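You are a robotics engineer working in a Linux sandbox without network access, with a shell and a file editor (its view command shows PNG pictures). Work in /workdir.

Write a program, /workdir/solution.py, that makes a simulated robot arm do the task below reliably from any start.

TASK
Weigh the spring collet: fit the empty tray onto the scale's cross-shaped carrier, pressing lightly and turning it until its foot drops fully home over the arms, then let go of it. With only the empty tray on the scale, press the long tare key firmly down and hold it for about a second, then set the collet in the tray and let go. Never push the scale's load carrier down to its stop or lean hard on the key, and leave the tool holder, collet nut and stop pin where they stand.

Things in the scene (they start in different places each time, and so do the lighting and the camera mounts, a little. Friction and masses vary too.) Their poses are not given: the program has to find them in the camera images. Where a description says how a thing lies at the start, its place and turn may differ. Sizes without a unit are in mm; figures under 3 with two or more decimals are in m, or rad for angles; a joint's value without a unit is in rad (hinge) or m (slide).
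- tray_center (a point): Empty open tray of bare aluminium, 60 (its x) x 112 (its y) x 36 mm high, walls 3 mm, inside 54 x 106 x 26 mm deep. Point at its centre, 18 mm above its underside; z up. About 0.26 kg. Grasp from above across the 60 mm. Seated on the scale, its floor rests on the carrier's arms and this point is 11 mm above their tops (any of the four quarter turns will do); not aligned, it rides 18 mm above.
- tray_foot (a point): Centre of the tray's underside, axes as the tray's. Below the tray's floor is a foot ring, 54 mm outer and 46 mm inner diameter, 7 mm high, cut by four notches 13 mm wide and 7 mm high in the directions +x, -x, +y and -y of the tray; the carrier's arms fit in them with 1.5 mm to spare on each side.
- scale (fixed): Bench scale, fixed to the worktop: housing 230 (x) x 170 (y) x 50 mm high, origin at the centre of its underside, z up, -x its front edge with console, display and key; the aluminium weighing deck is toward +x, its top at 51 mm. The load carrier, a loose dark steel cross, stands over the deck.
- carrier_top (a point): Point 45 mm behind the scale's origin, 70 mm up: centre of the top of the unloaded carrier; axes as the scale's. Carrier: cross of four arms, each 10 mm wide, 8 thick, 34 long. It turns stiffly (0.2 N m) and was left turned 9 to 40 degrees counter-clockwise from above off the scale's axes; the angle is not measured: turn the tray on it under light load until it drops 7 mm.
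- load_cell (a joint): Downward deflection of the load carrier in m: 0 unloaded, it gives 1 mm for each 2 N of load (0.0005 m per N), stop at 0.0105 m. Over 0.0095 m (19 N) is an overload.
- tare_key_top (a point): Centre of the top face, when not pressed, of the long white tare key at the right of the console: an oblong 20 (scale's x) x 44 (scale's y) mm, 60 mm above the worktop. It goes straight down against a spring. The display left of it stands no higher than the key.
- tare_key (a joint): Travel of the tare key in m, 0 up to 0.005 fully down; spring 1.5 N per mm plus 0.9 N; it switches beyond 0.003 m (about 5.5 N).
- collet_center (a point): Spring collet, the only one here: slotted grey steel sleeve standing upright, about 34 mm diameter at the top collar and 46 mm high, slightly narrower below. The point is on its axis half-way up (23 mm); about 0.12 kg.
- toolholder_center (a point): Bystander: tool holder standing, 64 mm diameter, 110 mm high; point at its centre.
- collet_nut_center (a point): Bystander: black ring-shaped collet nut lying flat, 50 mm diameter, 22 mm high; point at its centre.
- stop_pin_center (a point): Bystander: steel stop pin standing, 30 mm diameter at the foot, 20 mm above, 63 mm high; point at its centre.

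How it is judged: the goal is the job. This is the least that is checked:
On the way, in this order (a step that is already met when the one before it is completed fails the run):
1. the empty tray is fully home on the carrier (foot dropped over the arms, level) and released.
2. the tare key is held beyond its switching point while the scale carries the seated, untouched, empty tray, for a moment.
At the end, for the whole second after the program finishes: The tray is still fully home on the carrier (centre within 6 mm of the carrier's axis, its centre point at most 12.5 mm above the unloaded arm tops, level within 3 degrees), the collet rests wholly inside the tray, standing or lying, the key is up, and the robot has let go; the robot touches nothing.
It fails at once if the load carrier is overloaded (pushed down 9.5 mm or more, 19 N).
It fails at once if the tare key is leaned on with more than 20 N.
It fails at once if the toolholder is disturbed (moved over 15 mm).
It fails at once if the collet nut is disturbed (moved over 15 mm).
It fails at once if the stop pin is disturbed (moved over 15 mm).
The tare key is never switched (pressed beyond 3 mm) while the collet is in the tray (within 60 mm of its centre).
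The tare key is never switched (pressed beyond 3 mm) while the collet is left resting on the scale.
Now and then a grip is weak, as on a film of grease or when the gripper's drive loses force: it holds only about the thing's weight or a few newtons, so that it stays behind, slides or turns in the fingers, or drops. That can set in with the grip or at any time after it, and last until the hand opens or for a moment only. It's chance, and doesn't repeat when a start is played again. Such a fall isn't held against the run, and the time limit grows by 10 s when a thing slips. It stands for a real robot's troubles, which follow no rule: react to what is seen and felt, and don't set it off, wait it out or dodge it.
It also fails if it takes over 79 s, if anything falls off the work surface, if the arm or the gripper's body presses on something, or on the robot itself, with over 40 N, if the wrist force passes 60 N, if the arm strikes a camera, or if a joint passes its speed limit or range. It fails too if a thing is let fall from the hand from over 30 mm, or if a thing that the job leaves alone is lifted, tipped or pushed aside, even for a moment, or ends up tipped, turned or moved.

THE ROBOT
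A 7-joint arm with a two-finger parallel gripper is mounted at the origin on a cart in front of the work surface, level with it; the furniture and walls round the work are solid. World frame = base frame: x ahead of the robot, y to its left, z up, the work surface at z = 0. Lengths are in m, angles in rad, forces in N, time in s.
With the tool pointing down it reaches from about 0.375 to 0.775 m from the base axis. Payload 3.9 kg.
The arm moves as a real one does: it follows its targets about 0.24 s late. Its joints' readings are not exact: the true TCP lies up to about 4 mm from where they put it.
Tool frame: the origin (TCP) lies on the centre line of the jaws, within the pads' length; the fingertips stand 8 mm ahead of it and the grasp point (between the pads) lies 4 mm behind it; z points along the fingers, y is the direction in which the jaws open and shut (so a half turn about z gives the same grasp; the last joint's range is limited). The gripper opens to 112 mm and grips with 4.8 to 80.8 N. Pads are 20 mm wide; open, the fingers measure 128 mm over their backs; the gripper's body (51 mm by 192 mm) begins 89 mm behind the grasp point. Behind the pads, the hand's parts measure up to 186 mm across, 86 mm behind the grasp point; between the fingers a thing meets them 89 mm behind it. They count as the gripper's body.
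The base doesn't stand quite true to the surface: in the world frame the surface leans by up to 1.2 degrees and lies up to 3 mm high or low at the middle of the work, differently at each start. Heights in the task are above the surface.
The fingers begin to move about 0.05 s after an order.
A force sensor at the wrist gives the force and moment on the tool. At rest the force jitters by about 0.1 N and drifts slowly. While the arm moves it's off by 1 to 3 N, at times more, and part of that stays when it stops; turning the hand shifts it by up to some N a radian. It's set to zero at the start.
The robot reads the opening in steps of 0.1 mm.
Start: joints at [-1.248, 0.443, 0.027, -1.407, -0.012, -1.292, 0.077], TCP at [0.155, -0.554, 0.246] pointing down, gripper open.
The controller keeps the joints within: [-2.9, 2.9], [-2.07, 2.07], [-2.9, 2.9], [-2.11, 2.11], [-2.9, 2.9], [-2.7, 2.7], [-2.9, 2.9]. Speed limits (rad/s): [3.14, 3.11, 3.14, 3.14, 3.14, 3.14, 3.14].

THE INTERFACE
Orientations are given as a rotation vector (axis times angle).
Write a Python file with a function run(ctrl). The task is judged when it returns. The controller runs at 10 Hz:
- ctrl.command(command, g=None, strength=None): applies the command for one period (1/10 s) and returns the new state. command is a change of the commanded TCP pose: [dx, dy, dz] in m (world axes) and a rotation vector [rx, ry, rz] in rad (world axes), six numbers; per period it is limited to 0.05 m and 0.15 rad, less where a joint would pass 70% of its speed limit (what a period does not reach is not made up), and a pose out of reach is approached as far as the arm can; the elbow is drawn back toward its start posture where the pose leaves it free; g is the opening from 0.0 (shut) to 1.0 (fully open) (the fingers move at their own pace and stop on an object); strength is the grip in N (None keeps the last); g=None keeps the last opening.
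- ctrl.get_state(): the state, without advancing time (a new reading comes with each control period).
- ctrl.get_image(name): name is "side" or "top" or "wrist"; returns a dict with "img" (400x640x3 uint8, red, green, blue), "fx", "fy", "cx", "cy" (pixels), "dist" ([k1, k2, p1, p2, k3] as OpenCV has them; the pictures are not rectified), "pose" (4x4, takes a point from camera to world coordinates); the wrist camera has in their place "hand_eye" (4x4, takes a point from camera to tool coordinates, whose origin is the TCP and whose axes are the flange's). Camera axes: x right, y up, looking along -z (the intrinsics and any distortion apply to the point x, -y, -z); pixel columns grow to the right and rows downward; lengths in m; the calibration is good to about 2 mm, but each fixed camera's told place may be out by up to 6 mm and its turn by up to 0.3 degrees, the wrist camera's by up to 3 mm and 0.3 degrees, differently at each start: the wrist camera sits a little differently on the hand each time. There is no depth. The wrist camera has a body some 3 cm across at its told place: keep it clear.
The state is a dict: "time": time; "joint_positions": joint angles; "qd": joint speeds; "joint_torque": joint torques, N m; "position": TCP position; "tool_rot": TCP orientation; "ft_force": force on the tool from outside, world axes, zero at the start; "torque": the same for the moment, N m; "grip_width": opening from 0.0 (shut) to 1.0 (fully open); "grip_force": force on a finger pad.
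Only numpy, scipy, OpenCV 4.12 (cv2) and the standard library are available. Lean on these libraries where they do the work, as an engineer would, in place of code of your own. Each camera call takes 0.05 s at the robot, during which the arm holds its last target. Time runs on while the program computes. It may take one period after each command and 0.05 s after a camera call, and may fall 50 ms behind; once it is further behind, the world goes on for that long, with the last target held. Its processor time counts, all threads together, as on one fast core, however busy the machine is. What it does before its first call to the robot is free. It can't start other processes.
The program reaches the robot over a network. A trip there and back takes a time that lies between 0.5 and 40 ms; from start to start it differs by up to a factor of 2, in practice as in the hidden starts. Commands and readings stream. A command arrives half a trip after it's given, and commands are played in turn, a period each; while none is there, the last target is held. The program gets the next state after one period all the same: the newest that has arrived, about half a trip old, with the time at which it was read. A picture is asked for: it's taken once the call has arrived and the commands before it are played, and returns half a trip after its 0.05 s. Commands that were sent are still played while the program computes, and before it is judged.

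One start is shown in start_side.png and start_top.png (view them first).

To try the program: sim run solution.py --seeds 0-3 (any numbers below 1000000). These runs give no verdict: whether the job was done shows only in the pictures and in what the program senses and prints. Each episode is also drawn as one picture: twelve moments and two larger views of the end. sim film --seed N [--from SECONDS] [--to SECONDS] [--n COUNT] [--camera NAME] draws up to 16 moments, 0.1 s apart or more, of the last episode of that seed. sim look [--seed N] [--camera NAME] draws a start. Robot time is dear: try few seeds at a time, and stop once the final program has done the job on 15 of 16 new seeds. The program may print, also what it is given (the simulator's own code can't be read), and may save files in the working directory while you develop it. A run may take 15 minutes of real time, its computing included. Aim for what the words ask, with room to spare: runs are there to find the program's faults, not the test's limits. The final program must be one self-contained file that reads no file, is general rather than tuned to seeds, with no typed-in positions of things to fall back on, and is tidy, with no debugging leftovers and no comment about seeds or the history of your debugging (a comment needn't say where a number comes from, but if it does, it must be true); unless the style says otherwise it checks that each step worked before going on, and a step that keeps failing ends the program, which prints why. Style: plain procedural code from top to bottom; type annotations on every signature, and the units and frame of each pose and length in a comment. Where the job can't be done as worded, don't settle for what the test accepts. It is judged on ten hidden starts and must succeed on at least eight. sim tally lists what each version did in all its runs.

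View /workdir/start_side.png

View /workdir/start_top.png

```bash
cd /workdir; ls -la; sim --help; sim run --help; sim film --help; sim look --help; nproc; python3 -V
```

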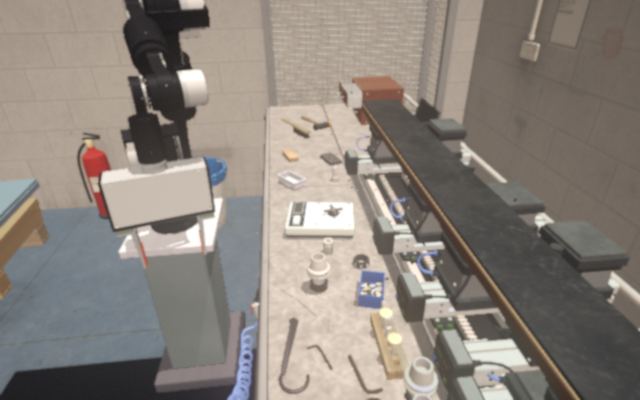

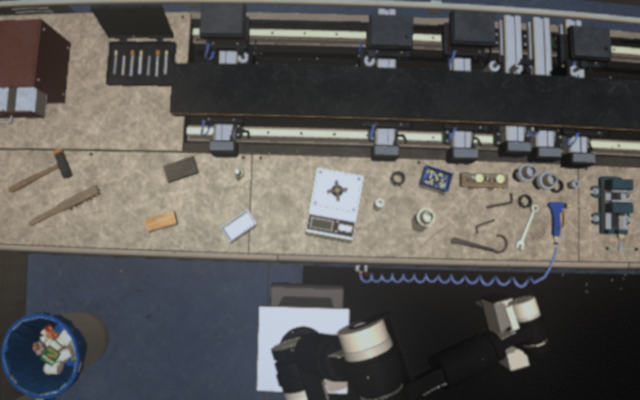

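```text
total 628
drwxr-xr-x  3 agent agent   4096 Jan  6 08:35 .
drwxr-xr-x 23 root  root    4096 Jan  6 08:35 ..
drwxr-xr-x  2 agent agent   4096 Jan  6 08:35 pics
-rw-r--r--  1 agent agent 310651 Jan  1  1970 start_side.png
-rw-r--r--  1 agent agent 318813 Jan  1  1970 start_top.png
usage: sim [-h] {run,look,film,tally} ...

positional arguments:
  {run,look,film,tally}

options:
  -h, --help            show this help message and exit
usage: sim run [-h] [--seeds SEEDS] [--film] program

positional arguments:
  program

options:
  -h, --help     show this help message and exit
  --seeds SEEDS
  --film
usage: sim film [-h] [--seed SEED] [--from START] [--to STOP] [--n N]
                [--camera CAMERA]

options:
  -h, --help       show this help message and exit
  --seed SEED
  --from START
  --to STOP
  --n N
  --camera CAMERA
usage: sim look [-h] [--seed SEED] [--camera CAMERA]

options:
  -h, --help       show this help message and exit
  --seed SEED
  --camera CAMERA
4
Python 3.13.15
```

```bash
cd /workdir; for s in 1 2 3 4 5 6; do sim look --seed $s --camera top; done; sim look --seed 1 --camera wrist; sim look --seed 1; ls pics; sim tally; python3 -c "import cv2,scipy,numpy;print(cv2.__version__,scipy.__version__,numpy.__version__)"; python3 -c "import matplotlib"
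```

```text
picture: /workdir/pics/look_1.png
picture: /workdir/pics/look_2.png
picture: /workdir/pics/look_3.png
picture: /workdir/pics/look_4.png
picture: /workdir/pics/look_5.png
picture: /workdir/pics/look_6.png
picture: /workdir/pics/look_7.png
picture: /workdir/pics/look_8.png
look_1.png
look_2.png
look_3.png
look_4.png
look_5.png
look_6.png
look_7.png
look_8.png
no runs yet
4.12.0 1.16.1 2.3.5
Traceback (most recent call last):
  File "<string>", line 1, in <module>
    import matplotlib
ModuleNotFoundError: No module named 'matplotlib'
```

```bash
cd /workdir; python3 -c "
import cv2,numpy as np
ims=[cv2.imread(f'pics/look_{i}.png') for i in range(1,9)]
print([i.shape for i in ims])
c=[cv2.resize(i[120:290,160:500],None,fx=2.5,fy=2.5,interpolation=cv2.INTER_CUBIC) for i in ims[:6]]
cv2.imwrite('m.png',np.vstack([np.hstack(c[i:i+2]) for i in (0,2,4)]))
"
```

View /workdir/m.png

View /workdir/pics/look_7.png

```text
[(400, 640, 3), (400, 640, 3), (400, 640, 3), (400, 640, 3), (400, 640, 3), (400, 640, 3), (400, 640, 3), (400, 640, 3)]
```

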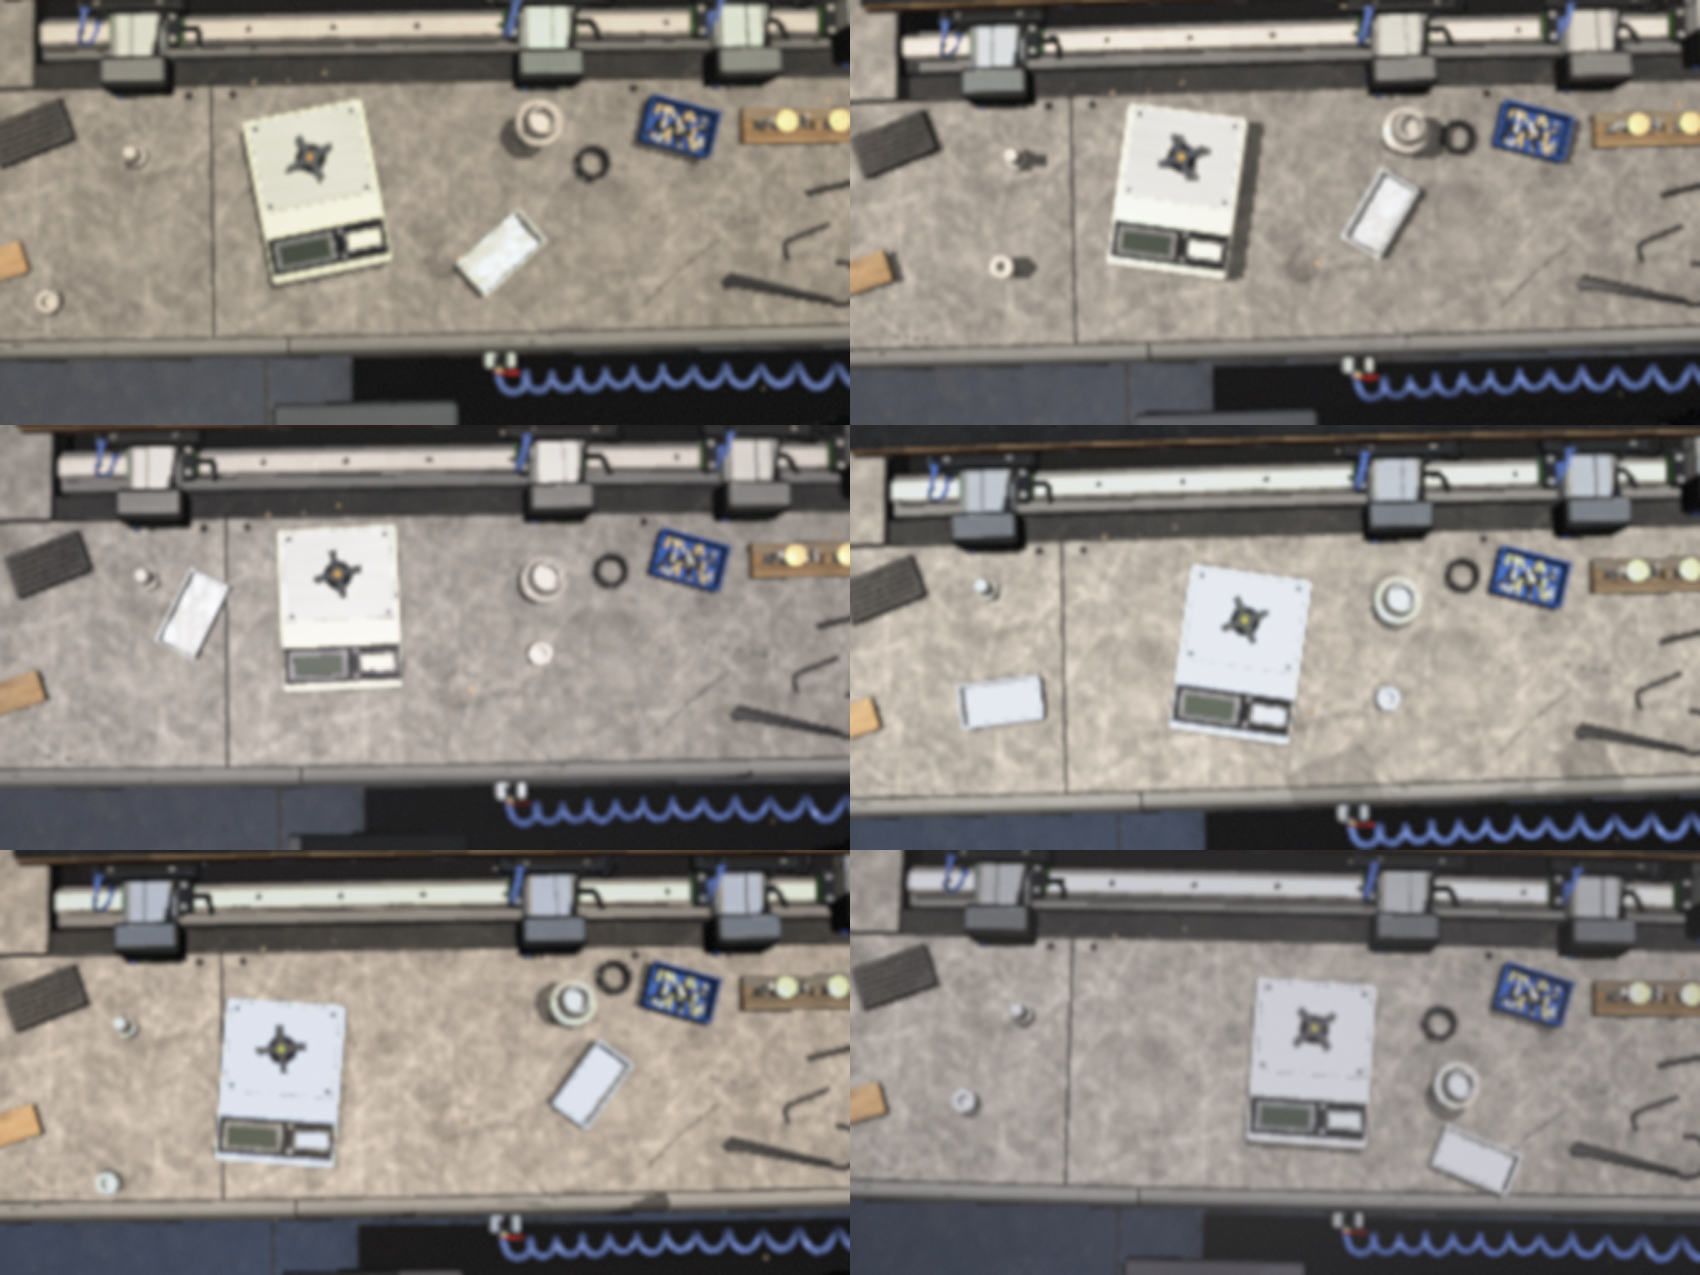

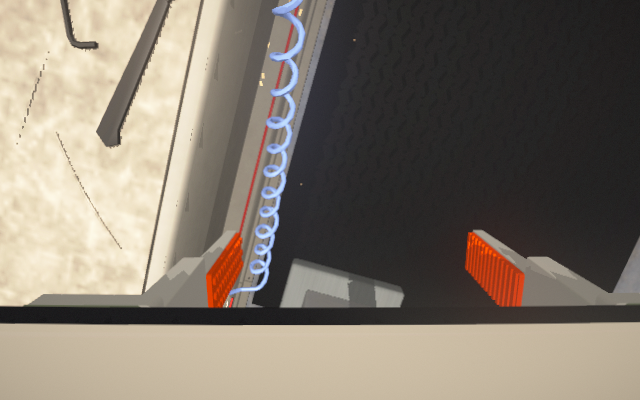

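```bash
cd /workdir; mkdir -p d; cat > probe0.py <<'E'
import numpy as np, pickle
np.set_printoptions(precision=4,suppress=True)
def run(ctrl):
    s=ctrl.get_state(); print(s)
    out={}
    for n in ('top','side','wrist'):
        im=ctrl.get_image(n); out[n]=im
        print(n,{k:v for k,v in im.items() if k!='img'})
    print([a for a in dir(ctrl)])
    pickle.dump((s,out),open('d/p0.pkl','wb'))
E
sim run probe0.py --seeds 1
```

```text
seed 1: ran (1.47 s)
  peaks (forces smoothed over 0.04 s; joint_speed as a share of its limit): {'wrist_N': 0.02, 'joint_speed': 0.0}
  printed:
    {'time': 0.0, 'joint_positions': array([-1.2481,  0.4435,  0.0275, -1.4081, -0.0121, -1.2916,  0.077 ]), 'qd': array([-0.0008, -0.    ,  0.001 ,  0.001 ,  0.0006,  0.0003,  0.0004]), 'joint_torque': array([  0.5084, -32.6052,  -1.2001,  13.0426,  -0.6745,   0.0107,
             0.0079]), 'position': array([ 0.1554, -0.5532,  0.2458]), 'tool_rot': array([-2.5032,  1.8969,  0.0017]), 'ft_force': array([0., 0., 0.]), 'torque': array([ 0.0026, -0.0059,  0.0017]), 'grip_force': 0.0, 'grip_width': 0.9996610169491525}
    top {'fx': 464.9676641321951, 'fy': 464.9676641321951, 'cx': 312.31289072775263, 'cy': 208.1242209580167, 'dist': array([-0.0962,  0.    ,  0.    ,  0.    ,  0.    ]), 'pose': array([[-0.0192,  0.9994, -0.0289,  0.4442],
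           [-0.9998, -0.0191,  0.006 , -0.0167],
           [ 0.0055,  0.029 ,  0.9996,  1.6336],
           [ 0.    ,  0.    ,  0.    ,  1.    ]])}
    side {'fx': 392.39757606570004, 'fy': 392.39757606570004, 'cx': 314.35346699545454, 'cy': 195.3353275766782, 'dist': array([0.0289, 0.    , 0.    , 0.    , 0.    ]), 'pose': array([[ 0.9954,  0.0709, -0.0651,  0.4126],
           [-0.0925,  0.5184, -0.8501, -1.2547],
           [-0.0265,  0.8522,  0.5225,  0.7992],
           [ 0.    ,  0.    ,  0.    ,  1.    ]])}
    wrist {'fx': 399.21439167330726, 'fy': 399.21439167330726, 'cx': 324.04358879901736, 'cy': 199.092833322193, 'dist': array([-0.0285,  0.    ,  0.    ,  0.    ,  0.    ]), 'hand_eye': array([[ 0.0006,  0.9755,  0.2201,  0.0676],
           [ 1.    , -0.0006, -0.0002, -0.0175],
           [-0.0001,  0.2201, -0.9755, -0.1826],
           [ 0.    ,  0.    ,  0.    ,  1.    ]])}
    ['MotionError', '__class__', '__delattr__', '__dict__', '__dir__', '__doc__', '__eq__', '__format__', '__ge__', '__getattribute__', '__getstate__', '__gt__', '__hash__', '__init__', '__init_subclass__', '__le__', '__lt__', '__module__', '__ne__', '__new__', '__reduce__', '__reduce_ex__', '__repr__', '__setattr__', '__sizeof__', '__str__', '__subclasshook__', '__weakref__', 'command', 'get_image', 'get_state']
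1 run
```

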